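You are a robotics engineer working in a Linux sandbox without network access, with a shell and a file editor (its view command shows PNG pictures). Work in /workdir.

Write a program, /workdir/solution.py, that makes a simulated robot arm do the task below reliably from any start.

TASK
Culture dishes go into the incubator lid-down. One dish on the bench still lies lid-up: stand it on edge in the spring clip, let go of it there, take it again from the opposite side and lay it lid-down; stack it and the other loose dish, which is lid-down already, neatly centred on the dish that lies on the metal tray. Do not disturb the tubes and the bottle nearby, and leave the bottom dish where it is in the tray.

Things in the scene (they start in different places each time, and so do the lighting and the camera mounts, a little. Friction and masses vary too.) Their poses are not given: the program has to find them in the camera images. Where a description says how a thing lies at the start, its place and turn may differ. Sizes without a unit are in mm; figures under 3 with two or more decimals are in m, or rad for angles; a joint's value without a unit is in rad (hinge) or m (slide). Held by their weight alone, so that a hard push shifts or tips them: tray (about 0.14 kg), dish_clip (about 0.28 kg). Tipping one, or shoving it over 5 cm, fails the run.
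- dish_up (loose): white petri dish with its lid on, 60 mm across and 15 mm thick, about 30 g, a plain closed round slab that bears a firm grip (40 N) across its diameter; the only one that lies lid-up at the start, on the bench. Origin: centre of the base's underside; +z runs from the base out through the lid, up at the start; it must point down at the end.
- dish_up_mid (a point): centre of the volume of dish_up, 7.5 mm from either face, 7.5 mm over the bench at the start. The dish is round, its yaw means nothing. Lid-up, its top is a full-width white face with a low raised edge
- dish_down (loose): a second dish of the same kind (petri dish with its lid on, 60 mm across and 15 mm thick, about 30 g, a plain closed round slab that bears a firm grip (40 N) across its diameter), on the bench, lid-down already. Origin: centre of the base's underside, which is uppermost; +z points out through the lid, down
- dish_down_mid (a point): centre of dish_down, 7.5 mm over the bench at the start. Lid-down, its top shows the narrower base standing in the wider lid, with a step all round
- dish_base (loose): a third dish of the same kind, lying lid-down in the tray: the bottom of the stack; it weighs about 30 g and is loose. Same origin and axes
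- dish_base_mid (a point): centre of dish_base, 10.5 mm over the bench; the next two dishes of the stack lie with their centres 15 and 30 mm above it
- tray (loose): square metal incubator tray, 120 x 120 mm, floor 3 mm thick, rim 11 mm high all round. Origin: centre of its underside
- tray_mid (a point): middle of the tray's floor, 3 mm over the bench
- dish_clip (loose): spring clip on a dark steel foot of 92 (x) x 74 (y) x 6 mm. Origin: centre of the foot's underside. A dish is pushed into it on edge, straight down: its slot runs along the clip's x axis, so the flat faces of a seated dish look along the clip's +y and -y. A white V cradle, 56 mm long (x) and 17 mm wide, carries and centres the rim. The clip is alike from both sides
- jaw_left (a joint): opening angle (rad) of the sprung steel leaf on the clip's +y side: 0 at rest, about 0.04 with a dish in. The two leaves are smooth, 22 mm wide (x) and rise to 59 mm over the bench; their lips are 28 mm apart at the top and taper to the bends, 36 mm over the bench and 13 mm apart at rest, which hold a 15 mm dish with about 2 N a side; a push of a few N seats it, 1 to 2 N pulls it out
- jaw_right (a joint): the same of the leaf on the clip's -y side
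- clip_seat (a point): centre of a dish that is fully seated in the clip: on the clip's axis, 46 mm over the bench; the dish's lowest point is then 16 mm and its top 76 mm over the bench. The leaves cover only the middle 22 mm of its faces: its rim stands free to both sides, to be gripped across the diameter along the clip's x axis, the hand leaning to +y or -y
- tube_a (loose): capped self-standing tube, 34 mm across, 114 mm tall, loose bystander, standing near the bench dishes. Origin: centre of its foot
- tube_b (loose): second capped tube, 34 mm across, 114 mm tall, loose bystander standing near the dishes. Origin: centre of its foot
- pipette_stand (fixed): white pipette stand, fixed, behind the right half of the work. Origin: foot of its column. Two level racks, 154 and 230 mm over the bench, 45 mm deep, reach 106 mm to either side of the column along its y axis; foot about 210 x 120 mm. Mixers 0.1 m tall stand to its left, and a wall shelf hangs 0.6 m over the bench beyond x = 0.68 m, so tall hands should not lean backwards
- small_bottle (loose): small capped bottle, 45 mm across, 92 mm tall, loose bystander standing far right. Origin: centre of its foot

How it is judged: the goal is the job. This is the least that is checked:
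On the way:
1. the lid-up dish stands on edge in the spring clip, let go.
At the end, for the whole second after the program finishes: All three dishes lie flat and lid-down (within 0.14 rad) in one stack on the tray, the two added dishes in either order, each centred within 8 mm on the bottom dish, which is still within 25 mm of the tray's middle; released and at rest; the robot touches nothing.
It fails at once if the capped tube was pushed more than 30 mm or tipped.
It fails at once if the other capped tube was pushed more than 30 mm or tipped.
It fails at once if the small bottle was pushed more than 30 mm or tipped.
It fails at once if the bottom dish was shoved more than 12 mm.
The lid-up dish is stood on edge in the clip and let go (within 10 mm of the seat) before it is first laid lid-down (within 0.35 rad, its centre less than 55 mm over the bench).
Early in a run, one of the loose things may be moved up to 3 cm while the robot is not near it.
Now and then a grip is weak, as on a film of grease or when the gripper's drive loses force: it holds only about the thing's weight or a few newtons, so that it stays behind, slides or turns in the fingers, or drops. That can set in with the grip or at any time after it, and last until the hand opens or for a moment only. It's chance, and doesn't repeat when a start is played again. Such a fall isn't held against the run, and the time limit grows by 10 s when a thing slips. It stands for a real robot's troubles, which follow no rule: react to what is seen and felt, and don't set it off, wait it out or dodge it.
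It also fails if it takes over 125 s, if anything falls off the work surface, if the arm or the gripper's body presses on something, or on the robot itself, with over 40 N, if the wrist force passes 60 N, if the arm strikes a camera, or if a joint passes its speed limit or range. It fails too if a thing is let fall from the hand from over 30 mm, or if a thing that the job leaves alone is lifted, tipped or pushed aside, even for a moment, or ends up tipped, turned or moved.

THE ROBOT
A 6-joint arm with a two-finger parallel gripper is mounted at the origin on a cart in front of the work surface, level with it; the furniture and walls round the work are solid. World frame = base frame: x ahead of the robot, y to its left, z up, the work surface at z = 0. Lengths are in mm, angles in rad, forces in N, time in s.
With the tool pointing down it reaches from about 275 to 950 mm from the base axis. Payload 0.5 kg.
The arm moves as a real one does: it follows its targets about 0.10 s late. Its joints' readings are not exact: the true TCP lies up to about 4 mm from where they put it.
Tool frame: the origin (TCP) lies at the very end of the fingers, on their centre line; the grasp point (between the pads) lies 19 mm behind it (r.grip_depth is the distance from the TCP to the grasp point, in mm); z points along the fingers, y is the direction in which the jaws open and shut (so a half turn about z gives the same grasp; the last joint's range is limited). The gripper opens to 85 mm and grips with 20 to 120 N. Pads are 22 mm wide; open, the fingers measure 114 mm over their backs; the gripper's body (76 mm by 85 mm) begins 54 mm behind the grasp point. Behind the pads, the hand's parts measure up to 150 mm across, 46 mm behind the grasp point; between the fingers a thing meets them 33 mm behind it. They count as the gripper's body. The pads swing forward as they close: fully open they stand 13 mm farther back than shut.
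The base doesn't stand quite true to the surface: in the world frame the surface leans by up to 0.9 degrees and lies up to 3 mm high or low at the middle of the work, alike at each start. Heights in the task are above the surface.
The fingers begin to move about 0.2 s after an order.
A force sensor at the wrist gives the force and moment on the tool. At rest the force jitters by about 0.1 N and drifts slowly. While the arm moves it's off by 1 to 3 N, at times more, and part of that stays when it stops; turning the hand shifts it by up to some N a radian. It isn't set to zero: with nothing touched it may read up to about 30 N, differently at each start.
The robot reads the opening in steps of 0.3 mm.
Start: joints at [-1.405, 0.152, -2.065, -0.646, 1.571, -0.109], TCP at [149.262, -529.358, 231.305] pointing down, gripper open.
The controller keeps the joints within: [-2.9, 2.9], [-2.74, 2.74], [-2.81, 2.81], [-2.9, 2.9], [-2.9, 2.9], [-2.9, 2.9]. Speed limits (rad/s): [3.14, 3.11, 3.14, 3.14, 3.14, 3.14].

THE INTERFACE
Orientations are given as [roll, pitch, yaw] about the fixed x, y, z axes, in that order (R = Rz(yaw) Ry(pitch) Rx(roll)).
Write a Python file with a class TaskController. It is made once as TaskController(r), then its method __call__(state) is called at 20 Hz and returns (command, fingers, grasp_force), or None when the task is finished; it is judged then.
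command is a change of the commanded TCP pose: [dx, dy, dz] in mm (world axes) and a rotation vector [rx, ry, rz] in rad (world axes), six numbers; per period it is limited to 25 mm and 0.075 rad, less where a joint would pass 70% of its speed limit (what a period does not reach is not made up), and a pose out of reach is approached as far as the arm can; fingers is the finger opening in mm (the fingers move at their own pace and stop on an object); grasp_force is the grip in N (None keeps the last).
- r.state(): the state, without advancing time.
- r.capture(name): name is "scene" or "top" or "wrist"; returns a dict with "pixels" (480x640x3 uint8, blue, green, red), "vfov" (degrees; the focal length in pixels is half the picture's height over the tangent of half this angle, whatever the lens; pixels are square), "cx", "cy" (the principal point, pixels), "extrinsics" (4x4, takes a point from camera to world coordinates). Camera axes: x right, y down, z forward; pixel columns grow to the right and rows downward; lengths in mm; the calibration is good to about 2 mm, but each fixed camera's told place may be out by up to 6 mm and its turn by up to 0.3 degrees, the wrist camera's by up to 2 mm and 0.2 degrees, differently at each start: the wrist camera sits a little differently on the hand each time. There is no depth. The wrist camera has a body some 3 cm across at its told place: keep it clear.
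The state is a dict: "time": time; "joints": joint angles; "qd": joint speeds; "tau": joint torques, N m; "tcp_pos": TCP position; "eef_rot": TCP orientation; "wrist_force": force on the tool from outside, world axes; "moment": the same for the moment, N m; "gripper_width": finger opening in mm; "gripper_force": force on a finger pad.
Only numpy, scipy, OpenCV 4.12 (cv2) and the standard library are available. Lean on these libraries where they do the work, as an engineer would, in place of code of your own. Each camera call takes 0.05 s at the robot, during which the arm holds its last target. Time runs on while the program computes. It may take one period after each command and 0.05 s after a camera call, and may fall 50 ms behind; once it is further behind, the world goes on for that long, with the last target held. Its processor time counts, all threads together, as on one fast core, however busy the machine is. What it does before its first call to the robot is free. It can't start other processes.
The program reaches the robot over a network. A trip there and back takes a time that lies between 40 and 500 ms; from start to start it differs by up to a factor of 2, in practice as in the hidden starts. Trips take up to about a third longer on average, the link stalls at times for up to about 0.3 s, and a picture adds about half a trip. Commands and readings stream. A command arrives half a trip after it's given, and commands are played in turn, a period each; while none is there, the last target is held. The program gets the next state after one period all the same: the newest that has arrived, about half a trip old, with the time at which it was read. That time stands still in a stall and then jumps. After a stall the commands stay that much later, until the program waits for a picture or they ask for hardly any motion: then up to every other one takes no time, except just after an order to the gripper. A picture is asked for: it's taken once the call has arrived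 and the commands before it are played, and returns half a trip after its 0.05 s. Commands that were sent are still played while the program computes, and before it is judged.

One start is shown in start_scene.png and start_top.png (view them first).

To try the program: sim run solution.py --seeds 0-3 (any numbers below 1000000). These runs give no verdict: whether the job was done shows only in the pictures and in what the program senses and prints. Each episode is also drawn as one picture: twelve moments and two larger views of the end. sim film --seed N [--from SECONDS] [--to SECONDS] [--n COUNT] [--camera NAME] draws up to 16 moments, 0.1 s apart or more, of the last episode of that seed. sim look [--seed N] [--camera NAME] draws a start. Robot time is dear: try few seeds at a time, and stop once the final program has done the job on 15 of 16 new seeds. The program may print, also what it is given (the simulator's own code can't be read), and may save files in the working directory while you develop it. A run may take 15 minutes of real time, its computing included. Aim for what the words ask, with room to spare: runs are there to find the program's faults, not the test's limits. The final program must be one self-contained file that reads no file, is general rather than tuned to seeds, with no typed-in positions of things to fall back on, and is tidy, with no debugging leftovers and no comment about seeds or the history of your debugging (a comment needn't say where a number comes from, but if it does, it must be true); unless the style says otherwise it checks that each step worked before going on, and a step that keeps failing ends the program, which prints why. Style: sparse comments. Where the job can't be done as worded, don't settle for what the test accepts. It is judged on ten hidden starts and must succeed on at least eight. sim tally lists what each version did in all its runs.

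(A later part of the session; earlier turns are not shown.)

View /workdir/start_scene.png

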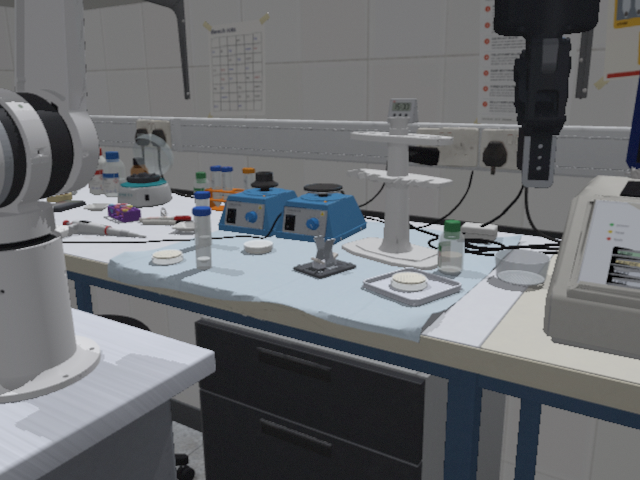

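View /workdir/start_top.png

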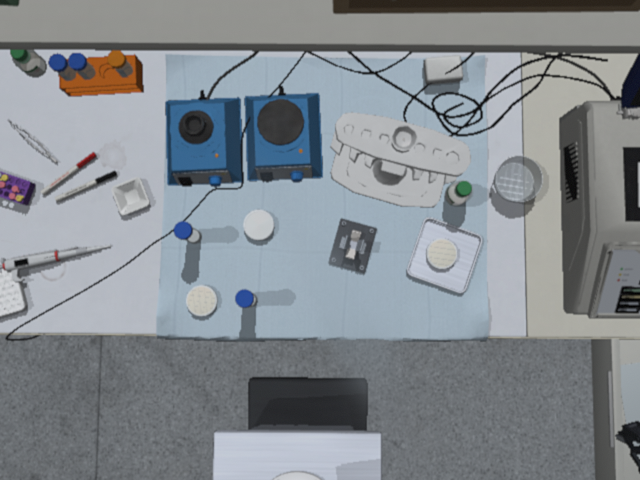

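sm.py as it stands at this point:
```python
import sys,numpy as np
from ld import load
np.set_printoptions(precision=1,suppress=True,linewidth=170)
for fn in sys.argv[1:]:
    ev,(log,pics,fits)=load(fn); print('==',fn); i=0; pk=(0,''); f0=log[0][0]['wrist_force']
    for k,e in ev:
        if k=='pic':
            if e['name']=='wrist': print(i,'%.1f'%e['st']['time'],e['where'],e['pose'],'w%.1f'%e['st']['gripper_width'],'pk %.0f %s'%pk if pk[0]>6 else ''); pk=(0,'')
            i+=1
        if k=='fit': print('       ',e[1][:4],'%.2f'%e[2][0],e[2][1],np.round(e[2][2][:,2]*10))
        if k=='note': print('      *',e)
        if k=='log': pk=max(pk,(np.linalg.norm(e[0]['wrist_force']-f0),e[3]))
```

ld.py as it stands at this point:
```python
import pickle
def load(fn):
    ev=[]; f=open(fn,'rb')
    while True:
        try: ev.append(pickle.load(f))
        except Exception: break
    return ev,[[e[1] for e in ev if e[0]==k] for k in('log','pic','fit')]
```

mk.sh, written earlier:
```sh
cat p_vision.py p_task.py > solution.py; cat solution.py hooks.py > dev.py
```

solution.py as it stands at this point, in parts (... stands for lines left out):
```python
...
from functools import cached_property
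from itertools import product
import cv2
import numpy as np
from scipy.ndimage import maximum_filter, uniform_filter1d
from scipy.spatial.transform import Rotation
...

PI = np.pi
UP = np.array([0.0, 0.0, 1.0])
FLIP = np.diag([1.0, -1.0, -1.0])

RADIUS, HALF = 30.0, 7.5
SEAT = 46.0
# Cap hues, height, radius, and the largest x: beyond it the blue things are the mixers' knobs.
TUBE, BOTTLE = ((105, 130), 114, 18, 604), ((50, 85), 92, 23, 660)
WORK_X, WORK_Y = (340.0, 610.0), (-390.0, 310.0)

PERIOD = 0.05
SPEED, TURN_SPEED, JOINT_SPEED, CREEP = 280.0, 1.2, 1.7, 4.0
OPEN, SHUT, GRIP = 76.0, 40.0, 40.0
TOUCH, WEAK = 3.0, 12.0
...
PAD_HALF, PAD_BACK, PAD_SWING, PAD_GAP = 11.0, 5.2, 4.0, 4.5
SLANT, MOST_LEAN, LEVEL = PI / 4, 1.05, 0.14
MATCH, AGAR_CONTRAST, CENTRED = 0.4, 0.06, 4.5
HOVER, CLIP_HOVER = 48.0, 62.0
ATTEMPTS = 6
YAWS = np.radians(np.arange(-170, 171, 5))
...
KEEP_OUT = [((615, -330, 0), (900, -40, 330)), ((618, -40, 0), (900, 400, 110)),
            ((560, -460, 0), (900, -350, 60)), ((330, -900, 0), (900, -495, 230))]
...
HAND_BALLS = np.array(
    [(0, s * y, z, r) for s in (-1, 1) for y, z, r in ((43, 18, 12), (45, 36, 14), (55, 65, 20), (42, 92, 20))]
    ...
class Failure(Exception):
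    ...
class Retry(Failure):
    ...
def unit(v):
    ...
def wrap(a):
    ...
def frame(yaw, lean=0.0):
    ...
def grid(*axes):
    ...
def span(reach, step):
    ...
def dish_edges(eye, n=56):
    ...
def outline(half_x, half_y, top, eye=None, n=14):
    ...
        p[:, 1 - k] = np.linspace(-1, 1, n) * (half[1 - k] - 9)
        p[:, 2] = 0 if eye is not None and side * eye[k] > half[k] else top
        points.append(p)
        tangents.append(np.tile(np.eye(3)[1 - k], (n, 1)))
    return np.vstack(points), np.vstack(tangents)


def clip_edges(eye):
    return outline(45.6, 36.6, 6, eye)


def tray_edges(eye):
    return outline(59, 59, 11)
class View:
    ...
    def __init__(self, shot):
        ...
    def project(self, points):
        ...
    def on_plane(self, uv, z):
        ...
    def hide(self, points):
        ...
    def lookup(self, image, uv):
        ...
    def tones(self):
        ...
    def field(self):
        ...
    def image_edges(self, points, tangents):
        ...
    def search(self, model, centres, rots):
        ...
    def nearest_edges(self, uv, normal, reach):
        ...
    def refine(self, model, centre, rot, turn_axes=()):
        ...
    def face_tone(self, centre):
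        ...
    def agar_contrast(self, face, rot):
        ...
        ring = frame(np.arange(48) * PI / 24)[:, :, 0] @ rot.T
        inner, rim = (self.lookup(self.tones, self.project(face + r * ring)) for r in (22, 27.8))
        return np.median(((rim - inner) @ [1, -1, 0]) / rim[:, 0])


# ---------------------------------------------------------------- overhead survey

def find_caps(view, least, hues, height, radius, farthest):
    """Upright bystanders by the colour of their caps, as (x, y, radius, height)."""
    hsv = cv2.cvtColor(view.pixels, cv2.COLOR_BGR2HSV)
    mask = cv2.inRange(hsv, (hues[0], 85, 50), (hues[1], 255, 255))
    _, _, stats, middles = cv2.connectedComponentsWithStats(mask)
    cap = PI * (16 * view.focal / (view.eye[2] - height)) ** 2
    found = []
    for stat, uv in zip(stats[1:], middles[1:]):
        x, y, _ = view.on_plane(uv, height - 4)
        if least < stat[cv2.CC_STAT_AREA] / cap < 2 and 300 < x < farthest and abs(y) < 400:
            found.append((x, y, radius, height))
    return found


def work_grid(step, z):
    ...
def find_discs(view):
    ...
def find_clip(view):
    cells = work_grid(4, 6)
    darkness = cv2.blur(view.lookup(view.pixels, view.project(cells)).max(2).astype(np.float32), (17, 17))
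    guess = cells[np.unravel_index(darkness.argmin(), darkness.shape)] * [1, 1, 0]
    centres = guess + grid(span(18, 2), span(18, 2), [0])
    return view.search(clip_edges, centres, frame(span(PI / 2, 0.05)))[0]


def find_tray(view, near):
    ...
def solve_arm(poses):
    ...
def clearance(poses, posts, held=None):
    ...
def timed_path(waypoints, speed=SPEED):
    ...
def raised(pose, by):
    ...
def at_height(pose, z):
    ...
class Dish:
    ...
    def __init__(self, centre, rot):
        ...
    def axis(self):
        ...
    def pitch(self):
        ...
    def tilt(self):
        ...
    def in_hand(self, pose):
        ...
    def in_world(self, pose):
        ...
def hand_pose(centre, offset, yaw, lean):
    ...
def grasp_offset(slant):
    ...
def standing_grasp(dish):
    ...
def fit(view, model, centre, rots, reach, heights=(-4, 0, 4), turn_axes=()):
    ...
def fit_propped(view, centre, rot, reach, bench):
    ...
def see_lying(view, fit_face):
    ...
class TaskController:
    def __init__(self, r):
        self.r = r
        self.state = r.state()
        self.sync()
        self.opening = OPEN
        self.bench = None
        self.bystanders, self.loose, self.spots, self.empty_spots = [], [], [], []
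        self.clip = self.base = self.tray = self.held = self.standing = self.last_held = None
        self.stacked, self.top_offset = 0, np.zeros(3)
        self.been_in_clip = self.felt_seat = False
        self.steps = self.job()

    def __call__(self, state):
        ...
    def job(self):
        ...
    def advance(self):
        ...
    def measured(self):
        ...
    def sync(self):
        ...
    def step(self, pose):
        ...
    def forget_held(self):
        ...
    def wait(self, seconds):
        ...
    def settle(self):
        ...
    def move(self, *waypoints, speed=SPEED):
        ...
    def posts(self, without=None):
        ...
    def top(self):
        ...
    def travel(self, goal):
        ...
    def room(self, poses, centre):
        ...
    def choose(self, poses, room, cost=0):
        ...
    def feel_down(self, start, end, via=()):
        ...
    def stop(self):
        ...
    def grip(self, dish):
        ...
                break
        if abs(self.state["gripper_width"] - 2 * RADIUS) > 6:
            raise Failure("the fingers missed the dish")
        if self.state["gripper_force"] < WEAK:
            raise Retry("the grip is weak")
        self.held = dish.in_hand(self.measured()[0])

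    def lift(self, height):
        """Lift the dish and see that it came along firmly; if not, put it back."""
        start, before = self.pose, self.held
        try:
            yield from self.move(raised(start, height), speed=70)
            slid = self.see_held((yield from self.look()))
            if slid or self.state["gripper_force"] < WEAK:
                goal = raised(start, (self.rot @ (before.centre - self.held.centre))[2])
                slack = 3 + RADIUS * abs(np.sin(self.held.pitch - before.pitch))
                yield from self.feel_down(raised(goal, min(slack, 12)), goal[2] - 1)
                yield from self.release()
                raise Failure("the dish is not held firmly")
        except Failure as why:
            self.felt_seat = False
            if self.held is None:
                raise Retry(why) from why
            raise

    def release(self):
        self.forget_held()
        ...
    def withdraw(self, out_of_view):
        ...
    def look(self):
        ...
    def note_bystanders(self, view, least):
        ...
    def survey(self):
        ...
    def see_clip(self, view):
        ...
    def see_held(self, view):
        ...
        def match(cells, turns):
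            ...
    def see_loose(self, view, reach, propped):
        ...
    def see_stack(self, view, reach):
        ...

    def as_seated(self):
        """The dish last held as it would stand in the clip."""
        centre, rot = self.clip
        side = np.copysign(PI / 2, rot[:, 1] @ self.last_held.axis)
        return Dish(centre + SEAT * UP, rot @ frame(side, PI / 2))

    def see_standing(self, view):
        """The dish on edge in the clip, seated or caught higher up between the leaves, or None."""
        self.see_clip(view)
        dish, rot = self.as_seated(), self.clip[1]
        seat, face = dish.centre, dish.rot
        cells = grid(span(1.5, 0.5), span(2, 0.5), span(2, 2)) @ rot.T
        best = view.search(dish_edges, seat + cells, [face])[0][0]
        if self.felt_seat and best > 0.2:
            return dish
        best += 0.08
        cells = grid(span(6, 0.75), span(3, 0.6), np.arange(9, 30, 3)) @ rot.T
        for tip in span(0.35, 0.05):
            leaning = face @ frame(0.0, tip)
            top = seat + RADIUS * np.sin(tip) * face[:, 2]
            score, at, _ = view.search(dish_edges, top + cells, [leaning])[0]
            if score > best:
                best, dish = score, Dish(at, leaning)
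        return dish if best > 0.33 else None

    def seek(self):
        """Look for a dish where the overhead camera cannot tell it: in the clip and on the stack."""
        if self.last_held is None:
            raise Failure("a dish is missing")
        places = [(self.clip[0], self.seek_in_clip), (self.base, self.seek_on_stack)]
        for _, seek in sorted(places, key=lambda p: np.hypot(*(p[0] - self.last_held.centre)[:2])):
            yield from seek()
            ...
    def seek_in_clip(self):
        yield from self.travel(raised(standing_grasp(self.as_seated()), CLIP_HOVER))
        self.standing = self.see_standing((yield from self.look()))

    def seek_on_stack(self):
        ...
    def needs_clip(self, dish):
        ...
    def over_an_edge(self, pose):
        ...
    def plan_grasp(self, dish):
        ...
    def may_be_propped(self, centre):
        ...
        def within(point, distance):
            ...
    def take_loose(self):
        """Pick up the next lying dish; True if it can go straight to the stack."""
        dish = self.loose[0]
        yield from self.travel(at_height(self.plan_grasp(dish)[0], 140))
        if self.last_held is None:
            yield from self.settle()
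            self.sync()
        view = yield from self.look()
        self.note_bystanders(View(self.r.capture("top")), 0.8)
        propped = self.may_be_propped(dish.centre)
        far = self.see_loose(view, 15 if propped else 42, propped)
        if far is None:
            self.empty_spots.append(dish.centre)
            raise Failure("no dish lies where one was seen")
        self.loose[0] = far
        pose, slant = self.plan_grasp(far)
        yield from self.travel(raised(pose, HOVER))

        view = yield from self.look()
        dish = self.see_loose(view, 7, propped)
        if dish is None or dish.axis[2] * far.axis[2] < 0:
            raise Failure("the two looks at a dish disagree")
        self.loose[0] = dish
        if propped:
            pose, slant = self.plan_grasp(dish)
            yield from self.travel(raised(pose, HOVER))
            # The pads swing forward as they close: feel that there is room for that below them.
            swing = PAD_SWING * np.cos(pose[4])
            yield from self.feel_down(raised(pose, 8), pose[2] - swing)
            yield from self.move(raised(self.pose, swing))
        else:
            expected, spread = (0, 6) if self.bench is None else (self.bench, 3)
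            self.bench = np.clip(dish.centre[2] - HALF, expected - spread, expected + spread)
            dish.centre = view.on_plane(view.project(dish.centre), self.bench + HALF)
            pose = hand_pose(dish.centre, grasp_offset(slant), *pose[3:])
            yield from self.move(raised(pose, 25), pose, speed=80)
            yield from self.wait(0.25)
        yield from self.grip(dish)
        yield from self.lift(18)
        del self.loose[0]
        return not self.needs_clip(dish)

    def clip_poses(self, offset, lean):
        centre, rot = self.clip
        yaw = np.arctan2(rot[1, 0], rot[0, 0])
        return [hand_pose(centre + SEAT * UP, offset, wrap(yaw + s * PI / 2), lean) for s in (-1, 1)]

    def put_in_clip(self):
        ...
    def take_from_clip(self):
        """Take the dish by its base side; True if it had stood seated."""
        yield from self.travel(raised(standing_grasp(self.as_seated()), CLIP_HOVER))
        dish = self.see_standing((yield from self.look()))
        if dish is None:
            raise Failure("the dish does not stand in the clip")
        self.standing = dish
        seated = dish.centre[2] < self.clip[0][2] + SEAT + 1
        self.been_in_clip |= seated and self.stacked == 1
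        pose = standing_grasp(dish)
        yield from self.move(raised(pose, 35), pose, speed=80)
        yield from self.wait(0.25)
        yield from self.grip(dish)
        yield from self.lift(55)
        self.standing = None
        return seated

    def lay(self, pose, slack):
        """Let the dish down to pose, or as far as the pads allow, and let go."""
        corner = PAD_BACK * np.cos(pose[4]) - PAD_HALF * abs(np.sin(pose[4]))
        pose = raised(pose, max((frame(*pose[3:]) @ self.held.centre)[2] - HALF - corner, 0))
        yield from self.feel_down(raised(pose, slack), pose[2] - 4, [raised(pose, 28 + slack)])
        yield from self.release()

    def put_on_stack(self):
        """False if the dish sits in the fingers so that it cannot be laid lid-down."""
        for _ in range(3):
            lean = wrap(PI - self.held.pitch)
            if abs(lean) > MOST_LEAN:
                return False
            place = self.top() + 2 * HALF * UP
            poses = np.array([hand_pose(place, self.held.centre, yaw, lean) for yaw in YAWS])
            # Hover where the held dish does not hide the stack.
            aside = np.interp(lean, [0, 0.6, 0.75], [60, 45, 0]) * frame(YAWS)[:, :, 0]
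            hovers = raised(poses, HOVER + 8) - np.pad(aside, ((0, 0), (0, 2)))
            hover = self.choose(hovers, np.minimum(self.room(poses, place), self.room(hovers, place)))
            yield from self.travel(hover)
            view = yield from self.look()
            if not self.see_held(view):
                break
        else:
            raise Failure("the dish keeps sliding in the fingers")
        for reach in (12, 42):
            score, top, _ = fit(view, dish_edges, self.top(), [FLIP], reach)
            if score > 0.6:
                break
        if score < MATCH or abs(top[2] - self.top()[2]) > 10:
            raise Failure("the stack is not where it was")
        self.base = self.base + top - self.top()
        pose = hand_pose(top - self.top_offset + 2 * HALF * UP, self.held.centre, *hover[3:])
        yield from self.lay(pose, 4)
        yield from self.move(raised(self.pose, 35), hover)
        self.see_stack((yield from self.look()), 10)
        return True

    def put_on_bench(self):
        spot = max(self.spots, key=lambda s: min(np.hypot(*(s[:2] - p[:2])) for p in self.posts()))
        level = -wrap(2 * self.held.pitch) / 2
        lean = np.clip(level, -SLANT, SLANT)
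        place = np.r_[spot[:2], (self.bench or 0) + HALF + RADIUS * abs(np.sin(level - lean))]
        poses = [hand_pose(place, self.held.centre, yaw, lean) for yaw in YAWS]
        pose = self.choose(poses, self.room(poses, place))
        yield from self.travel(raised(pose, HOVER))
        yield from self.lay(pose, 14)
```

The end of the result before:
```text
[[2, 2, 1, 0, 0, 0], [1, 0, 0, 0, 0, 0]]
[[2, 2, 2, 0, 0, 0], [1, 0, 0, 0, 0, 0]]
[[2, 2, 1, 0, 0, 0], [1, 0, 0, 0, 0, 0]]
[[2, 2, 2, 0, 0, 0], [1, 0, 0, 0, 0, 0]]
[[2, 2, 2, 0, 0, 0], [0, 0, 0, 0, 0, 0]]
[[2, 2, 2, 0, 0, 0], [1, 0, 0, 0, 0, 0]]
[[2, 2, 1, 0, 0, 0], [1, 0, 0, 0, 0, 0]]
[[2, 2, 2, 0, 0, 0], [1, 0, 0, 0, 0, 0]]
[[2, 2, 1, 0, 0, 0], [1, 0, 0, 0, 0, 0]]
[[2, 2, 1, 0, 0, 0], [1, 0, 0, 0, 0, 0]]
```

```bash
cd /workdir; python3 - <<'E'
s=open('p_vision.py').read()
s=s.replace("# Cap hues, height, radius, and the largest x: beyond it the blue things are the mixers' knobs.","# Cap hues and radius, height, radius, largest x (blue things farther back are the mixers' knobs).").replace("((105, 130), 114, 18, 604), ((50, 85), 92, 23, 660)","((105, 130), 16, 114, 18, 604), ((50, 85), 13, 92, 23, 660)").replace("hues, height, radius, farthest","hues, cap_radius, height, radius, farthest").replace("PI * (16 *","PI * (cap_radius *")
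open('p_vision.py','w').write(s)
E
sh mk.sh; python3 - <<'E'
from solution import *
import pickle,glob
print([[len(find_caps(View(pickle.load(open(f,'rb'))['top']),l,*BOTTLE)) for l in(.3,.8,1.2)] for f in sorted(glob.glob('d/start_*'))])
E
sim run solution.py --seeds 100-103
```

```text
[[1, 1, 0], [1, 1, 0], [1, 1, 0], [1, 1, 0], [0, 0, 0], [1, 1, 0], [1, 1, 0], [1, 1, 0], [1, 1, 0], [1, 1, 0]]
seed 100: ran (61.29 s, 1.04 s of it while the program computed)
  peaks (forces smoothed over 0.04 s; joint_speed as a share of its limit): {'wrist_N': 18.91, 'joint_speed': 0.45}
  printed:
    Dish 1 lies on the stack, 1.4 mm off centre.
    Dish 2 lies on the stack, 0.6 mm off centre.
    Stack finished after 60 s.
seed 101: ran (53.91 s, 1.18 s of it while the program computed)
  peaks (forces smoothed over 0.04 s; joint_speed as a share of its limit): {'wrist_N': 13.46, 'joint_speed': 0.4}
  printed:
    Dish 1 lies on the stack, 1.4 mm off centre.
    Dish 2 lies on the stack, 1.2 mm off centre.
    Stack finished after 52 s.
seed 102: ran (126.61 s, 3.08 s of it while the program computed)
  peaks (forces smoothed over 0.04 s; joint_speed as a share of its limit): {'wrist_N': 14.52, 'joint_speed': 0.52}
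  printed:
    Dish 1 lies on the stack, 2.0 mm off centre.
    At 53 s: the dish is not held firmly.
    At 57 s: the fingers missed the dish.
    At 75 s: the dish is not held firmly.
    At 87 s: the dish is not held firmly.
    At 97 s: the dish is not held firmly.
    Dish 2 lies on the stack, 1.1 mm off centre.
    Stack finished after 125 s.
seed 103: ran (70.38 s, 1.42 s of it while the program computed)
  peaks (forces smoothed over 0.04 s; joint_speed as a share of its limit): {'wrist_N': 13.14, 'joint_speed': 0.44}
  printed:
    At 12 s: the dish slipped out of the fingers.
    Dish 1 lies on the stack, 1.0 mm off centre.
    Dish 2 lies on the stack, 1.2 mm off centre.
    Stack finished after 69 s.
seed 100 drawn, picture: /workdir/pics/film_28_100.png
seed 101 drawn, picture: /workdir/pics/film_28_101.png
seed 102 drawn, picture: /workdir/pics/film_28_102.png
seed 103 drawn, picture: /workdir/pics/film_28_103.png
4 run
```

```bash
cd /workdir; sim film --seed 102 --from 44 --to 100 --n 16 --camera wrist
```

View /workdir/pics/film_28_102.png

```text
picture: /workdir/pics/part_0_102.png
```

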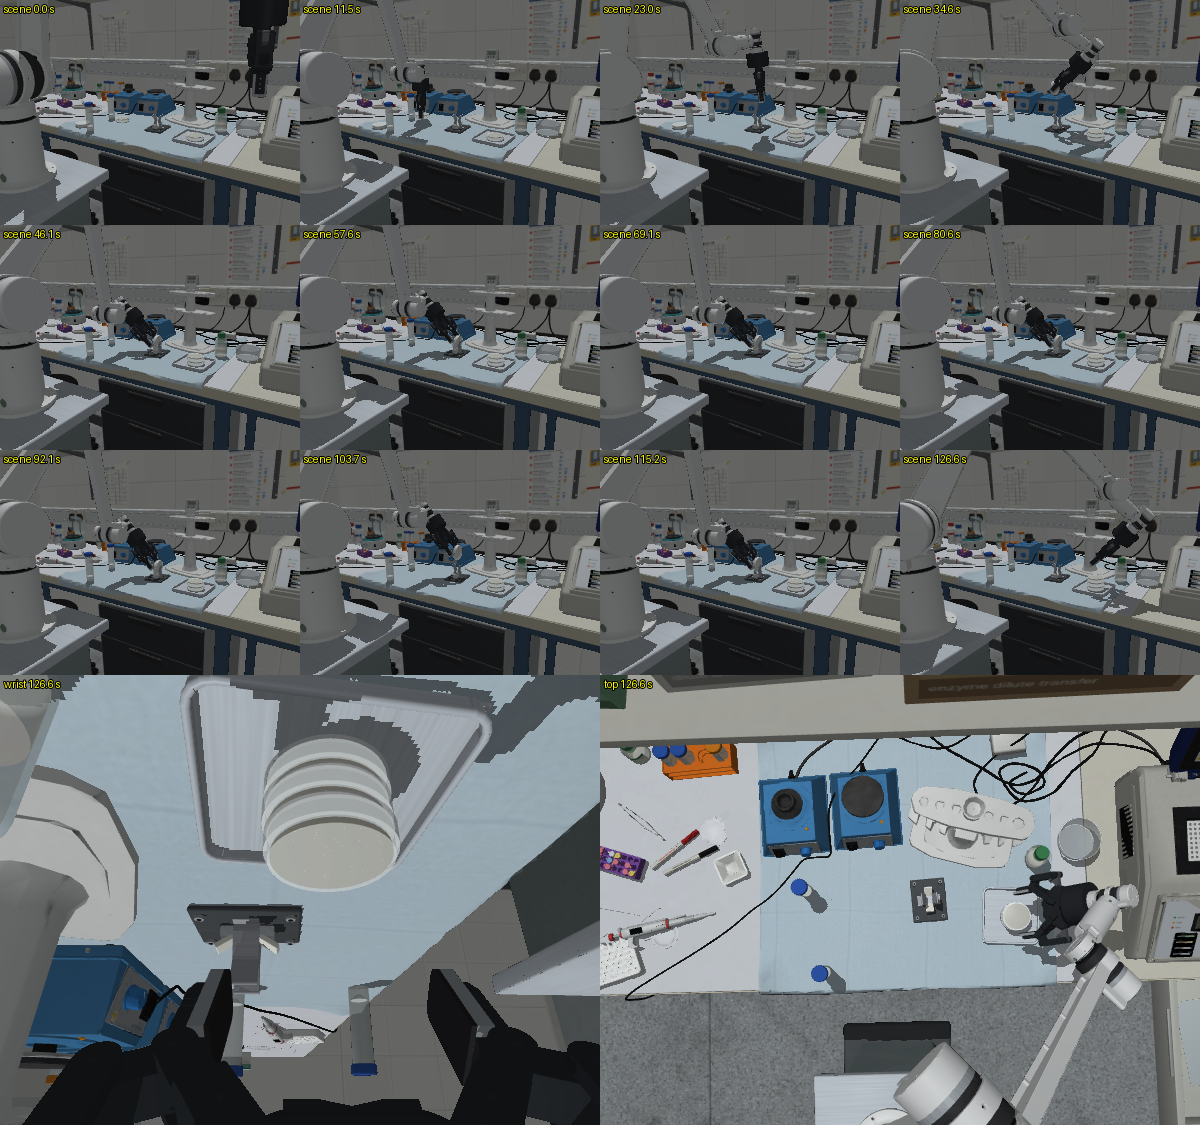

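View /workdir/pics/part_0_102.png

```bash
cd /workdir; mv d/run_* old/; sim run dev.py --seeds 102 | grep -v drawn; python3 sm.py d/run_* | sed -n '/put_in_clip/,$p'
```

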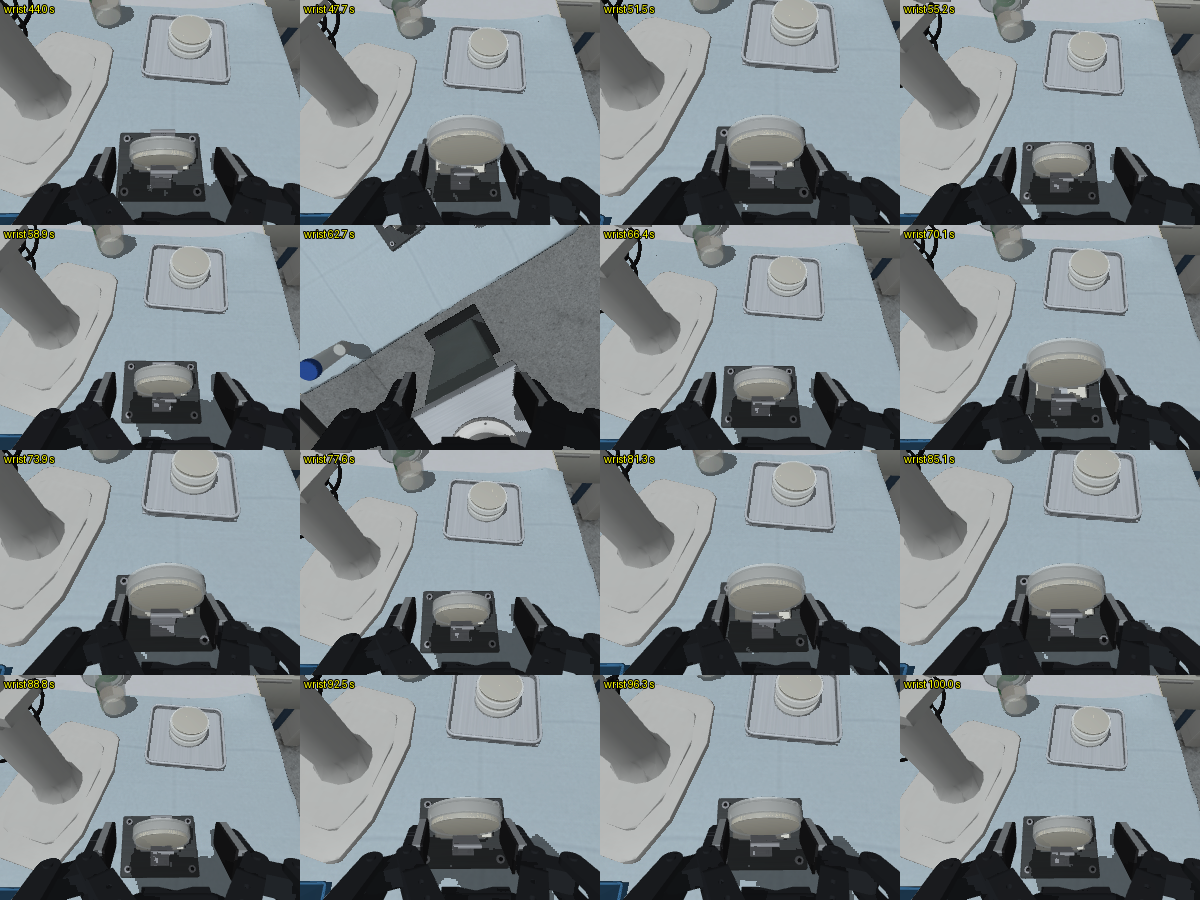

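```text
seed 102: ran (70.83 s, 1.96 s of it while the program computed)
  peaks (forces smoothed over 0.04 s; joint_speed as a share of its limit): {'wrist_N': 13.7, 'joint_speed': 0.42}
  printed:
    d/run_1799220800_132.pkl
    At 16 s: the dish is not held firmly.
    Dish 1 lies on the stack, 2.1 mm off centre.
    Dish 2 lies on the stack, 1.3 mm off centre.
    Stack finished after 69 s.
1 run
19 48.7 put_in_clip [515.6 -99.7  97.2  -1.5   0.8] w57.6 
        clip 0.77 [ 511.8 -100.9   -2.9] [ 0.  0. 10.]
        dish 0.79 [516.4 -97.  108.7] [  1. -10.  -0.]
      * held False d=[-0.7  0.   0.1] dp=0.00
      * feel start 38.2 end 29.7 -> True at 34.2
20 56.2 take_from_clip [511.7 -99.8  93.7  -1.5  -0.8] w75.9 pk 14 put_in_clip/release
        clip 0.96 [ 513.2 -101.2   -2.7] [ 0.  0. 10.]
      * standing 0.47 [-0.4 -1.5 -2. ]
21 60.8 take_from_clip/lift [ 513.1 -100.1   86.8   -1.5   -0.8] w57.3 
        dish 0.82 [ 513.5 -102.7   98.1] [  0. -10.   0.]
      * held False d=[ 1.5  0.5 -0.8] dp=0.00
23 64.0 put_on_stack [ 475.5 -268.8   94.5   -1.6    0.8] w57.3 
        dish 0.82 [ 475.1 -278.6   91.4] [ -0.  -0. -10.]
      * held False d=[-0.9 -0.3 -0.5] dp=0.00
        dish 0.92 [ 475.4 -278.4   21.6] [  0.   0. -10.]
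      * feel start 43.3 end 35.3 -> True at 40.6
24 69.3 put_on_stack [ 475.5 -268.8   94.5   -1.6    0.8] w75.9 pk 14 put_on_stack/lay/release
        dish 0.90 [ 474.8 -277.    36.5] [  0.   0. -10.]
        dish 0.50 [ 474.9 -278.2   38.5] [ 0.  0. 10.]
      * agar 0.146
      * stack 2 base [ 473.5 -277.4    6.6] off [1.3 0.3 0. ]
```

```bash
cd /workdir; python3 - <<'E'
import re
s=open('p_task.py').read()
def rep(name,new):
    global s
    m=re.search(r'^    def %s\(.*?(?=^    def |^    # ---- |^class |^# ----|\Z)'%name,s,re.S|re.M); assert m,name
    s=s[:m.start()]+new+s[m.end():]
rep('lift','''    def lift(self, height):
        """Lift the dish and see that it came along; False if it had better be taken afresh."""
        try:
            yield from self.move(raised(self.pose, height), speed=70)
            slid = self.see_held((yield from self.look()))
        except Failure as why:
            self.felt_seat = False
            if self.held is None:
                raise Retry(why) from why
            raise
        # A dish that sits oddly twice running in a firm grip is carried as it sits.
        self.retaken = self.state["gripper_force"] < WEAK or (slid and not self.retaken)
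        return not self.retaken

''')
s=s.replace("self.been_in_clip = self.felt_seat = False","self.been_in_clip = self.felt_seat = self.retaken = False")
s=s.replace('''        yield from self.lift(18)
        del''','''        pitch = self.held.pitch
        if not (yield from self.lift(18)):
            yield from self.put_back(dish, pose, pitch)
            raise Retry("the dish is not held firmly")
        del''')
s=s.replace('''    def clip_poses(''','''    def put_back(self, dish, pose, pitch):
        """Lay the dish as it lay when it was gripped at pose, with this pitch in the hand."""
        wanted = pose[4] + wrap(pitch - self.held.pitch)
        lean = np.clip(wanted, -0.9, 0.4)
        centre = dish.centre + RADIUS * abs(np.sin(wanted - lean)) * UP
        yield from self.lay(hand_pose(centre, self.held.centre, pose[3], lean), 4, 14)

    def clip_poses(''')
s=s.replace("def lay(self, pose, slack):","def lay(self, pose, slack, overhead):").replace("[raised(pose, 28 + slack)]","[raised(pose, overhead + slack)]").replace("self.lay(pose, 4)","self.lay(pose, 4, 28)").replace("self.lay(pose, 14)","self.lay(pose, 14, 28)")
s=s.replace('''        yield from self.lift(55)
        self.standing = None
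        return seated''','''        firm = yield from self.lift(55)
        self.standing = None
        if not (seated and firm):
            print("The dish was not seated or is not held firmly: seating it again.")
        return seated and firm''').replace('True if it had stood seated."""','True if it had stood seated and is held firmly."""')
rep('see_standing','''    def see_standing(self, view):
        """The dish on edge in the clip, seated or caught higher up between the leaves, or None."""
        self.see_clip(view)
        seated, rot = self.as_seated(), self.clip[1]
        seat, face = seated.centre, seated.rot
        found = view.search(dish_edges, seat + grid(span(1.5, 0.5), span(2, 0.5), span(2, 2)) @ rot.T, [face])
        if self.felt_seat and found[0][0] > 0.38:
            return seated
        others = []
        for heights, tip in product(((-2, 1, 4), (8, 11, 14), (17, 20, 23, 26)), span(0.36, 0.06)):
            cells = grid(span(3, 0.75), span(3, 0.6), heights) @ rot.T
            over_bends = (10 + heights[1]) * np.sin(tip) * face[:, 2]
            others += view.search(dish_edges, seat + over_bends + cells, [face @ frame(0.0, tip)])
        found += sorted(others, key=lambda f: -f[0])[:8]
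        fits = [view.refine(dish_edges, at, turn, [rot[:, 0]]) for _, at, turn in found]
        score, at, turn = max(fits, key=lambda f: f[0] + 0.06 * (f[1][2] < seat[2] + 6))
        if score < 0.55:
            return seated if self.felt_seat and found[0][0] > 0.2 else None
        return Dish(at if at[2] > seat[2] + 6 else np.r_[at[:2], seat[2]], turn)

''')
open('p_task.py','w').write(s)
E
sh mk.sh; cat > t8.py <<'E'
from solution import *
import time,glob,sys
from ld import load
np.set_printoptions(precision=2,suppress=True,linewidth=170)
class R:
    def __init__(s,c): s.c=c
    def state(s): return s.c['st']
def mk(c):
    r=R(c); r.capture=lambda n:c; t=TaskController(r); t.wait=lambda s:iter(())
    try: next(t.look())
    except StopIteration as e: return t,e.value
rf=View.refine; S=[]
def r2(s,m,*a):
    o=rf(s,m,*a)
    if m is dish_edges: S.append(o[0])
    return o
View.refine=r2
for fn in sys.argv[1:]:
    ev,(log,pics,fits)=load(fn)
    for i,c in enumerate(pics):
        if c['name']=='wrist' and c['where'] in('take_from_clip','seek/seek_in_clip'):
            cl=[f for f in fits if f[0]==i and f[1]=='clip_edges'][-1][2]
            t,v=mk(c); t.clip=list(cl[1:]); t.last_held=Dish(cl[1],frame(c['pose'][3],PI/2)); t0=time.time(); S.clear(); d=t.see_standing(v)
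            print(fn[-12:],i,d and ((d.centre-t.clip[0])@t.clip[1],d.axis[2].round(2)),round(max(S),2),round(time.time()-t0,2))
E
python3 t8.py old/run_17992[12][0-9][0-9][0-9][0-9]_*.pkl d/run_* 2>&1 | tail -30
```

```text
9842_142.pkl 12 (array([ 1.61,  0.15, 46.  ]), np.float64(0.02)) 0.73 0.15
9842_635.pkl 16 (array([ 0.03, -1.  , 46.  ]), np.float64(0.1)) 0.75 0.14
9842_635.pkl 19 (array([-0.53, -1.17, 46.  ]), np.float64(-0.02)) 0.6 0.14
9842_635.pkl 20 (array([-0.44, -0.67, 46.  ]), np.float64(-0.04)) 0.6 0.14
9842_635.pkl 22 (array([-0.51, -0.08, 46.  ]), np.float64(-0.12)) 0.59 0.14
9842_635.pkl 23 (array([-0.39, -0.42, 46.  ]), np.float64(-0.04)) 0.59 0.14
20127_34.pkl 12 (array([-0.64,  0.81, 46.  ]), np.float64(-0.01)) 0.81 0.14
0127_631.pkl 12 (array([-0.17,  0.91, 46.  ]), np.float64(0.11)) 0.74 0.14
0280_904.pkl 12 (array([-0.34, -0.77, 46.  ]), np.float64(0.02)) 0.82 0.13
0281_401.pkl 12 (array([-0.59, -0.08, 46.  ]), np.float64(0.03)) 0.74 0.13
0282_251.pkl 12 (array([-0.39, -0.8 , 46.  ]), np.float64(0.01)) 0.66 0.14
0282_600.pkl 12 (array([-0.05, -0.3 , 46.  ]), np.float64(-0.03)) 0.74 0.13
0374_530.pkl 28 (array([-0.16, -0.66, 46.  ]), np.float64(0.01)) 0.81 0.14
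0469_134.pkl 15 (array([-0.27,  0.82, 46.  ]), np.float64(0.04)) 0.71 0.14
0800_132.pkl 20 (array([-0.17, -1.05, 46.  ]), np.float64(0.01)) 0.79 0.14
```

```bash
cd /workdir; mv d/run_* old/; (cat dev.py; cat <<'E'
_T2=TaskController
class TaskController(_T2):
    once=True
    def feel_down(s,a,e,via=()):
        if s.once and s.stacked==1 and s.held is not None and abs(a[4]-.785)<.1:
            s.once=False; yield from s.move(*via,raised(a,19)); yield from s.wait(.4); print('perched'); return False
        return (yield from _T2.feel_down(s,a,e,via))
E
) > dev_a.py; (cat dev.py inj.py; echo "WHERE,STACKED,AFTER='put_on_stack',0,40") > dev_b.py; sim run dev_a.py --seeds 15| grep -v drawn; sim run dev_b.py --seeds 16 | grep -v drawn; python3 sm.py d/run_* | grep -v agar | cut -c1-120
```

```text
seed 15: ran (80.8 s, 2.23 s of it while the program computed)
  peaks (forces smoothed over 0.04 s; joint_speed as a share of its limit): {'wrist_N': 14.13, 'joint_speed': 0.36}
  printed:
    d/run_1799220897_511.pkl
    Dish 1 lies on the stack, 2.5 mm off centre.
    At 33 s: the dish slipped out of the fingers.
    perched
    The dish was not seated or is not held firmly: seating it again.
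    Dish 2 lies on the stack, 1.7 mm off centre.
    Stack finished after 79 s.
1 run
seed 16: ran (110.72 s, 4.41 s of it while the program computed)
  peaks (forces smoothed over 0.04 s; joint_speed as a share of its limit): {'wrist_N': 17.12, 'joint_speed': 0.46}
  printed:
    d/run_1799220957_887.pkl
    At 11 s: the dish slipped out of the fingers.
    At 25 s: the dish is not held firmly.
    inject at 36.325 [408.3 -84.5 130.1  -1.3   0. ]
    At 38 s: the dish cannot be made out in the fingers.
    At 39 s: the dish slipped out of the fingers.
    At 49 s: the two looks at a dish disagree.
    Dish 1 lies on the stack, 1.5 mm off centre.
    Dish 2 lies on the stack, 1.1 mm off centre.
    Stack finished after 109 s.
1 run
== d/run_1799220897_511.pkl
2 5.9 take_loose [482.1 105.6 141.1  -1.   -0. ] w75.9 
        dish 0.97 [489.7 106.5   6.4] [  0.   0. -10.]
        dish 0.64 [489.8 106.3   4.5] [ 0.  0. 10.]
4 8.8 take_loose [489.7 106.5  46.2  -1.    0. ] w75.9 
        dish 0.88 [490.3 105.7   7.7] [  0.   0. -10.]
        dish 0.52 [490.  106.1   5. ] [ 0.  0. 10.]
5 12.9 take_loose/lift [490.3 105.7  17.5  -1.    0. ] w57.6 pk 12 take_loose/lift/move
        dish 0.80 [492.  107.5  23.9] [ -0.   0. -10.]
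      * held False d=[ 0.3  3.4 -0.4] dp=0.00
7 16.3 put_on_stack [ 446.7 -202.6   74.1   -1.    -0. ] w57.6 
        dish 0.87 [ 447.6 -200.4   81.1] [  0.  -0. -10.]
      * held False d=[-0.7 -0.3  0.2] dp=0.00
        dish 0.72 [ 485.9 -259.8    8.4] [  0.   0. -10.]
      * feel start 19.9 end 11.9 -> True at 16.6
8 22.6 put_on_stack [ 446.7 -202.6   74.1   -1.    -0. ] w75.9 pk 15 put_on_stack/lay/release
        dish 0.74 [ 488.2 -260.7   23.3] [  0.   0. -10.]
        dish 0.62 [ 488.2 -260.7   25.3] [ 0.  0. 10.]
      * stack 1 base [ 485.9 -259.8    8.4] off [ 2.3 -0.9  0. ]
10 26.5 take_loose [427.6 196.1 140.   -1.   -0.8] w75.9 
        dish 0.78 [416.5 185.9   7.4] [  0.   0. -10.]
        dish 0.84 [416.3 183.    7.6] [ 0.  0. 10.]
12 29.5 take_loose [417.3 171.6  56.7  -1.5  -0.8] w75.9 
        dish 0.62 [417.4 184.8   7.5] [  0.   0. -10.]
        dish 0.94 [417.6 182.1   7.7] [ 0.  0. 10.]
13 36.1 take_loose [418.6 170.7 140.   -1.5  -0.8] w75.9 pk 10 take_loose/grip
        dish 0.74 [420.3 182.2   9.6] [  0.   0. -10.]
        dish 0.86 [419.5 179.6   8. ] [ 0.  0. 10.]
15 38.8 take_loose [419.5 168.1  57.1  -1.6  -0.8] w75.9 
        dish 0.66 [420.5 181.7   6.7] [  0.   0. -10.]
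        dish 0.98 [419.5 179.2   7.7] [ 0.  0. 10.]
16 43.0 take_loose/lift [419.5 167.8  26.8  -1.6  -0.8] w57.3 pk 9 take_loose/grip
        dish 0.55 [421.9 180.4  30.4] [ 0. -1. 10.]
        dish 0.99 [422.1 178.6  25. ] [ 0.  0. 10.]
        dish 0.99 [422.1 178.6  25. ] [ 0.  0. 10.]
        dish 0.82 [421.8 177.4  23.2] [ 0. -1. 10.]
        dish 0.99 [422.1 178.6  25. ] [ 0.  0. 10.]
        dish 0.82 [421.8 177.4  23.2] [ 0. -1. 10.]
        dish 0.60 [422.9 180.5  29. ] [ 0.  2. 10.]
      * held False d=[ 0.5  3.2 -0.3] dp=0.00
18 47.5 put_in_clip [510.  -59.2  97.5  -1.5   0.8] w57.3 
        clip 0.96 [516.1 -62.5  -0.4] [ 0.  0. 10.]
        dish 0.89 [512.2 -58.5 108.7] [  1. -10.  -0.]
      * held False d=[-0.3 -0.1  0.8] dp=0.00
19 52.9 take_from_clip [516.  -61.4  96.2  -1.5  -0.8] w75.9 
        clip 0.77 [516.8 -59.   -0.7] [ 0.  0. 10.]
      * standing 0.09 [-1.6  1.9 -2. ]
      * standing 0.11 [-1.6  2.3  3. ]
      * standing 0.11 [-0.9  2.4 -3. ]
      * standing 0.08 [-3.2  2.8 -0. ]
      * standing 0.15 [-1.7  2.9 -3. ]
      * standing 0.11 [-1.7  2.9 -3. ]
      * standing 0.15 [-1.7  2.9 -3. ]
      * standing 0.17 [-2.4  2.9 -3. ]
      * standing 0.15 [-2.4  2.9  3. ]
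      * standing 0.14 [-2.8 -3.2  3. ]
      * standing 0.18 [-1.3 -3.1 -0. ]
      * standing 0.22 [-2.1 -2.5  3. ]
      * standing 0.24 [-2.2 -0.7  3. ]
      * standing 0.26 [-2.3  0.5  3. ]
      * standing 0.15 [-2.9 -1.4  3. ]
      * standing 0.18 [-3.1  2.2  3. ]
      * standing 0.14 [-2.4  2.9 -3. ]
      * standing 0.15 [-0.2  3.  -3. ]
      * standing 0.10 [-3.   0.4  3. ]
      * standing 0.11 [-2.9 -1.4  3. ]
      * standing 0.14 [-2.8 -3.2  3. ]
      * standing 0.21 [-2.8 -3.2  3. ]
      * standing 0.25 [-2.9 -2.   3. ]
      * standing 0.28 [-2.1 -3.1 -0. ]
      * standing 0.29 [-2.1 -1.9 -3. ]
      * standing 0.32 [-0.6 -3.   3. ]
      * standing 0.40 [ 0.2 -3.   3. ]
        dish 0.27 [515.1 -56.6  45.4] [  1. -10.  -0.]
        dish 0.80 [516.7 -68.4  63.7] [ 1. -9. -4.]
        dish 0.64 [516.7 -69.1  63.8] [ 1. -9. -3.]
        dish 0.80 [516.6 -68.4  63.7] [ 1. -9. -4.]
        dish 0.52 [516.  -67.   68.3] [  1. -10.  -3.]
        dish 0.63 [516.4 -68.1  60.6] [ 1. -9. -3.]
        dish 0.48 [515.  -66.   51.9] [  1. -10.  -2.]
        dish 0.44 [514.3 -65.9  56.2] [  1. -10.  -2.]
        dish 0.30 [515.1 -62.   50.7] [ 1. -9. -4.]
20 57.9 take_from_clip/lift [516.4 -63.3 108.4  -1.5  -0.4] w57.3 
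        dish 0.85 [518.1 -68.2 119.8] [ 1. -9. -3.]
      * held False d=[0.3 1.5 0.7] dp=0.00
21 59.7 put_in_clip [515.6 -58.   94.7  -1.5  -0.8] w57.3 
        clip 0.83 [514.8 -57.6  -8.3] [ 0.  0. 10.]
        dish 0.74 [517.7 -58.8 109.1] [  1. -10.   0.]
      * held False d=[0.9 0.5 0.6] dp=0.00
      * feel start 30.5 end 22.0 -> True at 31.9
22 65.1 take_from_clip [514.8 -56.5  88.3  -1.5  -0.8] w75.9 pk 13 put_in_clip/release
        clip 0.98 [516.  -57.8  -5.3] [ 0.  0. 10.]
      * standing 0.50 [-0.1  1.   0. ]
23 69.9 take_from_clip/lift [516.  -56.7  84.2  -1.5  -0.8] w57.0 
        dish 0.80 [517.9 -57.1 100.4] [  1. -10.   0.]
      * held False d=[2.3 2.6 1.9] dp=0.00
25 73.4 put_on_stack [ 493.9 -247.4   96.    -2.1    0.8] w57.0 
        dish 0.88 [ 488.6 -258.9   94.1] [ -0.  -0. -10.]
      * held False d=[-0.5 -0.6 -0.4] dp=0.00
        dish 0.80 [ 488.9 -263.    24.2] [  0.   0. -10.]
      * feel start 44.7 end 36.7 -> True at 40.7
26 79.2 put_on_stack [ 493.9 -247.4   96.    -2.1    0.8] w75.9 pk 15 put_on_stack/lay/release
        dish 0.86 [ 486.8 -263.8   39. ] [  0.   0. -10.]
        dish 0.52 [ 486.1 -265.3   41.3] [ 0.  0. 10.]
      * stack 2 base [ 486.6 -262.1    9.2] off [ 0.2 -1.7  0. ]
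== d/run_1799220957_887.pkl
2 5.7 take_loose [408.7 207.5 141.1  -1.3  -0. ] w75.9 
        dish 0.96 [415.9 219.7   6.4] [  0.   0. -10.]
        dish 0.64 [416.  219.6   4.6] [ 0.  0. 10.]
4 8.2 take_loose [415.9 219.7  46.2  -1.3  -0. ] w75.9 
        dish 0.89 [416.  219.4   7.1] [  0.   0. -10.]
        dish 0.54 [416.  219.6   4.8] [ 0.  0. 10.]
5 14.5 take_loose [416.  219.4 140.   -1.3  -0. ] w75.9 pk 13 take_loose/grip
        dish 0.96 [416.5 220.7   6.1] [  0.   0. -10.]
        dish 0.63 [416.7 220.4   4.7] [ 0.  0. 10.]
7 17.0 take_loose [416.5 220.7  45.9  -1.3  -0. ] w75.9 
        dish 0.88 [416.8 220.1   7.3] [  0.   0. -10.]
        dish 0.54 [416.6 220.3   4.9] [ 0.  0. 10.]
8 20.9 take_loose/lift [416.8 220.1  17.1  -1.3   0. ] w59.2 pk 11 take_loose/grip
        dish 0.86 [417.6 220.4  24.8] [ -0.   0. -10.]
      * held False d=[-0.3  1.7  0.2] dp=0.00
      * feel start 3.1 end -4.9 -> False at -4.2
9 27.6 take_loose [416.8 220.1 140.   -1.3  -0. ] w75.9 
        dish 0.96 [417.  221.    6.2] [  0.   0. -10.]
        dish 0.64 [417.3 220.4   9.1] [ 0.  0. 10.]
11 30.1 take_loose [417.  221.   46.   -1.3  -0. ] w75.9 
        dish 0.84 [417.4 220.2   7.7] [  0.   0. -10.]
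        dish 0.55 [417.2 220.7   5. ] [ 0.  0. 10.]
12 33.9 take_loose/lift [417.4 220.2  17.5  -1.3  -0. ] w57.6 pk 13 take_loose/grip
        dish 0.86 [418.2 220.8  23.9] [ -0.   0. -10.]
      * held False d=[-0.3  1.7 -0.5] dp=0.00
14 37.7 put_on_stack [408.  -91.9  74.1  -1.3   0. ] w40.0 
        dish 0.06 [410.  -92.2  79.8] [ -0.   1. -10.]
        dish 0.34 [ 414.8 -105.    76.1] [-2.  8. -6.]
        dish 0.30 [ 416.  -108.6   83.4] [-2.  8. -6.]
        dish 0.28 [ 415.4 -107.3   80.6] [-1.  5. -9.]
        dish 0.30 [ 416.2 -107.6   85.4] [-1.  5. -9.]
        dish 0.31 [ 414.8 -109.9   83.7] [-2.  7. -7.]
        dish 0.33 [ 414.7 -107.8   79. ] [ -1.   3. -10.]
19 46.0 take_loose [410.5 -76.3 140.    1.6  -0.4] w75.9 
        dish 0.85 [415.9 -93.5   8.6] [  0.   0. -10.]
        dish 0.76 [415.5 -93.9  13.1] [  0.   0. -10.]
        dish 0.96 [415.8 -92.7  12.4] [  1.   2. -10.]
        dish 0.96 [415.8 -92.7  12.3] [  1.   2. -10.]
        dish 0.94 [415.8 -92.6  12.4] [  1.   2. -10.]
        dish 0.97 [415.8 -92.7  12.3] [  1.   2. -10.]
        dish 0.91 [415.8 -92.9  11.8] [  1.   1. -10.]
        dish 0.97 [415.8 -92.7  12.3] [  1.   2. -10.]
        dish 0.75 [416.4 -92.6  18.8] [  2.   1. -10.]
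        dish 0.97 [415.8 -92.7  12.3] [  1.   2. -10.]
        dish 0.57 [415.5 -92.9  12.3] [ 0.  0. 10.]
        dish 0.60 [415.4 -93.9  15.2] [ 0.  0. 10.]
        dish 0.75 [415.7 -94.2  14.2] [-1.  2. 10.]
        dish 0.74 [415.6 -94.4  14.3] [-0.  4.  9.]
        dish 0.72 [415.8 -93.8  12.3] [-1.  2. 10.]
        dish 0.77 [415.7 -93.9  14.4] [-1.  1. 10.]
        dish 0.71 [415.8 -93.8  12.3] [-1.  2. 10.]
        dish 0.73 [415.6 -93.9  14.5] [-1.  1. 10.]
        dish 0.68 [415.8 -94.1  15.3] [-1.  2. 10.]
        dish 0.73 [415.8 -93.9   9.3] [-0.  2. 10.]
21 48.5 take_loose [416.3 -91.3  52.3   1.2  -0.2] w75.9 
        dish 0.64 [414.8 -92.6  13.1] [  0.   0. -10.]
        dish 0.79 [415.9 -87.9  19.9] [  0.   0. -10.]
        dish 0.79 [415.1 -91.5  14.4] [  1.   2. -10.]
        dish 0.78 [415.1 -91.5  14.3] [  1.   2. -10.]
        dish 0.67 [414.5 -92.3  11. ] [ -0.   1. -10.]
        dish 0.63 [415.2 -88.8  18.1] [  1.   0. -10.]
        dish 0.62 [414.9 -90.3  15.9] [-1. -5. -9.]
        dish 0.73 [416.  -87.4  21.2] [  0.   0. -10.]
        dish 0.66 [415.2 -88.7  17.9] [  1.  -0. -10.]
        dish 0.75 [416.  -87.3  21.3] [  0.   0. -10.]
        dish 0.44 [412.1 -94.4  11.1] [ 0.  0. 10.]
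        dish 0.55 [414.6 -93.2  17. ] [ 0.  0. 10.]
        dish 0.46 [414.6 -93.9  11.6] [0. 4. 9.]
        dish 0.58 [415.2 -92.8  18.8] [-1. -0. 10.]
        dish 0.52 [414.6 -93.8  12.9] [1. 4. 9.]
        dish 0.57 [413.9 -92.3  20.4] [ 1. -0. 10.]
        dish 0.49 [415.  -92.8  14.1] [-0.  2. 10.]
        dish 0.51 [414.4 -89.3  19.6] [ 1.  2. 10.]
        dish 0.46 [413.9 -92.5  16.7] [ 1. -1. 10.]
        dish 0.54 [414.2 -89.2  24.1] [-1.  1. 10.]
25 54.9 take_loose [410.5 -76.3 140.    1.6  -0.4] w75.9 
        dish 0.83 [415.8 -93.6   8. ] [  0.   0. -10.]
        dish 0.76 [415.5 -93.9  13.3] [  0.   0. -10.]
        dish 0.93 [415.8 -92.7  12.1] [  1.   2. -10.]
        dish 0.94 [415.8 -92.7  12.1] [  1.   2. -10.]
        dish 0.94 [415.8 -92.7  12.1] [  1.   2. -10.]
        dish 0.75 [415.1 -93.4  14.9] [ -1.   1. -10.]
        dish 0.76 [416.2 -93.4  15.1] [  2.   1. -10.]
        dish 0.94 [415.8 -92.7  12. ] [  1.   2. -10.]
        dish 0.94 [415.8 -92.7  12. ] [  1.   2. -10.]
        dish 0.73 [416.4 -93.1  16.9] [  2.   1. -10.]
        dish 0.61 [415.3 -93.9  15.5] [ 0.  0. 10.]
        dish 0.60 [415.3 -93.9  15.5] [ 0.  0. 10.]
        dish 0.67 [415.8 -94.1  12.8] [-1.  2. 10.]
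        dish 0.68 [415.5 -94.3  14.8] [ 0.  3. 10.]
        dish 0.78 [415.9 -93.9  10.4] [-1.  2. 10.]
        dish 0.69 [415.6 -94.   15. ] [-1.  0. 10.]
        dish 0.79 [415.6 -93.9  14.5] [-1.  1. 10.]
        dish 0.64 [415.8 -94.1  15.2] [-1.  2. 10.]
        dish 0.65 [415.8 -93.1  13.3] [-1. -1. 10.]
        dish 0.76 [416.  -93.9  10. ] [-1.  2. 10.]
27 57.4 take_loose [416.3 -91.4  52.    1.2  -0.2] w75.9 
        dish 0.61 [414.3 -91.3  11. ] [  0.   0. -10.]
        dish 0.63 [414.8 -92.6  13.3] [  0.   0. -10.]
        dish 0.80 [415.1 -91.5  14.2] [  1.   2. -10.]
        dish 0.80 [415.1 -91.5  14.3] [  1.   2. -10.]
        dish 0.66 [414.3 -92.3  10.4] [ -0.   2. -10.]
        dish 0.74 [416.1 -87.3  21.2] [  0.   0. -10.]
        dish 0.65 [414.9 -92.8  13.9] [  0.   1. -10.]
        dish 0.74 [416.  -87.3  21.1] [  0.   0. -10.]
        dish 0.61 [414.2 -90.2  12. ] [ -0.  -1. -10.]
        dish 0.65 [414.5 -89.7  13.5] [  0.  -1. -10.]
        dish 0.42 [412.1 -94.4  11. ] [ 0.  0. 10.]
        dish 0.55 [414.6 -93.1  17.5] [ 0.  0. 10.]
        dish 0.49 [414.6 -93.9  11.8] [0. 4. 9.]
        dish 0.51 [414.6 -93.7  17.8] [-0.  1. 10.]
        dish 0.48 [414.3 -92.8  12.9] [ 1.  1. 10.]
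        dish 0.54 [414.2 -92.9  19.8] [ 1.  0. 10.]
        dish 0.45 [414.6 -93.6  12.4] [ 1.  3. 10.]
        dish 0.61 [415.1 -92.8  18.7] [-1. -0. 10.]
        dish 0.50 [414.  -92.4  17.5] [ 1. -1. 10.]
        dish 0.50 [415.  -91.6  16.1] [-1. -2. 10.]
      * feel start 14.1 end 2.2 -> False at 3.1
28 66.3 take_loose/lift [415.6 -90.2  24.1   1.2  -0.2] w57.9 pk 12 take_loose/grip
        dish 0.79 [415.  -91.1  31.8] [  1.   2. -10.]
      * held False d=[ 0.2 -1.  -0.1] dp=0.00
30 68.6 put_on_stack [ 403.9 -206.3   73.5    1.2    0. ] w57.9 
        dish 0.86 [ 403.7 -204.9   81.3] [  0.   0. -10.]
      * held False d=[0.3 0.3 0.2] dp=0.00
        dish 0.88 [ 429.5 -152.7    8.4] [  0.   0. -10.]
      * feel start 19.1 end 11.1 -> True at 15.5
31 74.3 put_on_stack [ 403.9 -206.3   73.5    1.2    0. ] w75.9 pk 11 put_on_stack/lay/release
        dish 0.83 [ 430.5 -153.8   23.3] [  0.   0. -10.]
        dish 0.55 [ 430.5 -153.7   25.3] [ 0.  0. 10.]
      * stack 1 base [ 429.5 -152.7    8.4] off [ 1.  -1.2  0. ]
33 78.6 take_loose [471.1 158.6 140.   -1.   -0.8] w75.9 
        dish 0.83 [468.9 173.7   4.2] [  0.   0. -10.]
        dish 0.98 [468.7 174.    7.4] [ 0.  0. 10.]
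35 81.0 take_loose [475.3 164.6  56.5  -1.   -0.8] w75.9 
        dish 0.74 [468.7 173.9   4.4] [  0.   0. -10.]
        dish 1.00 [468.6 174.1   7. ] [ 0.  0. 10.]
36 84.9 take_loose/lift [475.2 164.7  26.2  -1.   -0.8] w57.3 pk 8 take_loose/lift/move
        dish 0.99 [469.7 174.2  23.6] [-0.  0. 10.]
      * held False d=[ 0.4  1.3 -0.7] dp=0.00
38 88.7 put_in_clip [ 501.8 -293.6   97.4   -1.5    0.8] w57.3 
        clip 0.91 [ 506.3 -286.6   -0.1] [ 0.  0. 10.]
        dish 0.85 [ 502.1 -290.6  108.1] [  1. -10.  -0.]
      * held False d=[-0.5 -0.1  0. ] dp=0.00
      * feel start 41.5 end 33.0 -> True at 37.5
39 96.1 take_from_clip [ 506.1 -285.5   96.5   -1.5   -0.8] w75.9 pk 12 put_in_clip/release
        clip 0.95 [ 507.2 -283.9   -2.4] [ 0.  0. 10.]
      * standing 0.53 [ 0.  -0.5 -2. ]
40 100.7 take_from_clip/lift [ 507.1 -282.8   87.2   -1.5   -0.8] w56.7 
        dish 0.80 [ 507.5 -284.7   98.6] [  1. -10.   0.]
      * held False d=[ 1.1  0.4 -0.4] dp=0.00
42 103.8 put_on_stack [ 431.6 -142.    96.7   -1.7    0.8] w56.7 
        dish 0.85 [ 431.  -150.3   93.5] [ -0.  -0. -10.]
      * held False d=[-0.9 -0.1 -1.1] dp=0.00
        dish 0.90 [ 431.5 -149.6   24.9] [  0.   0. -10.]
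      * feel start 46.4 end 38.4 -> True at 42.9
43 109.2 put_on_stack [ 431.6 -142.    96.7   -1.7    0.8] w75.9 pk 17 put_on_stack/lay/release
        dish 0.88 [ 431.6 -148.2   39.6] [  0.   0. -10.]
        dish 0.54 [ 431.5 -149.9   41.9] [ 0.  0. 10.]
      * stack 2 base [ 430.5 -148.4    9.9] off [1.1 0.2 0. ]
```

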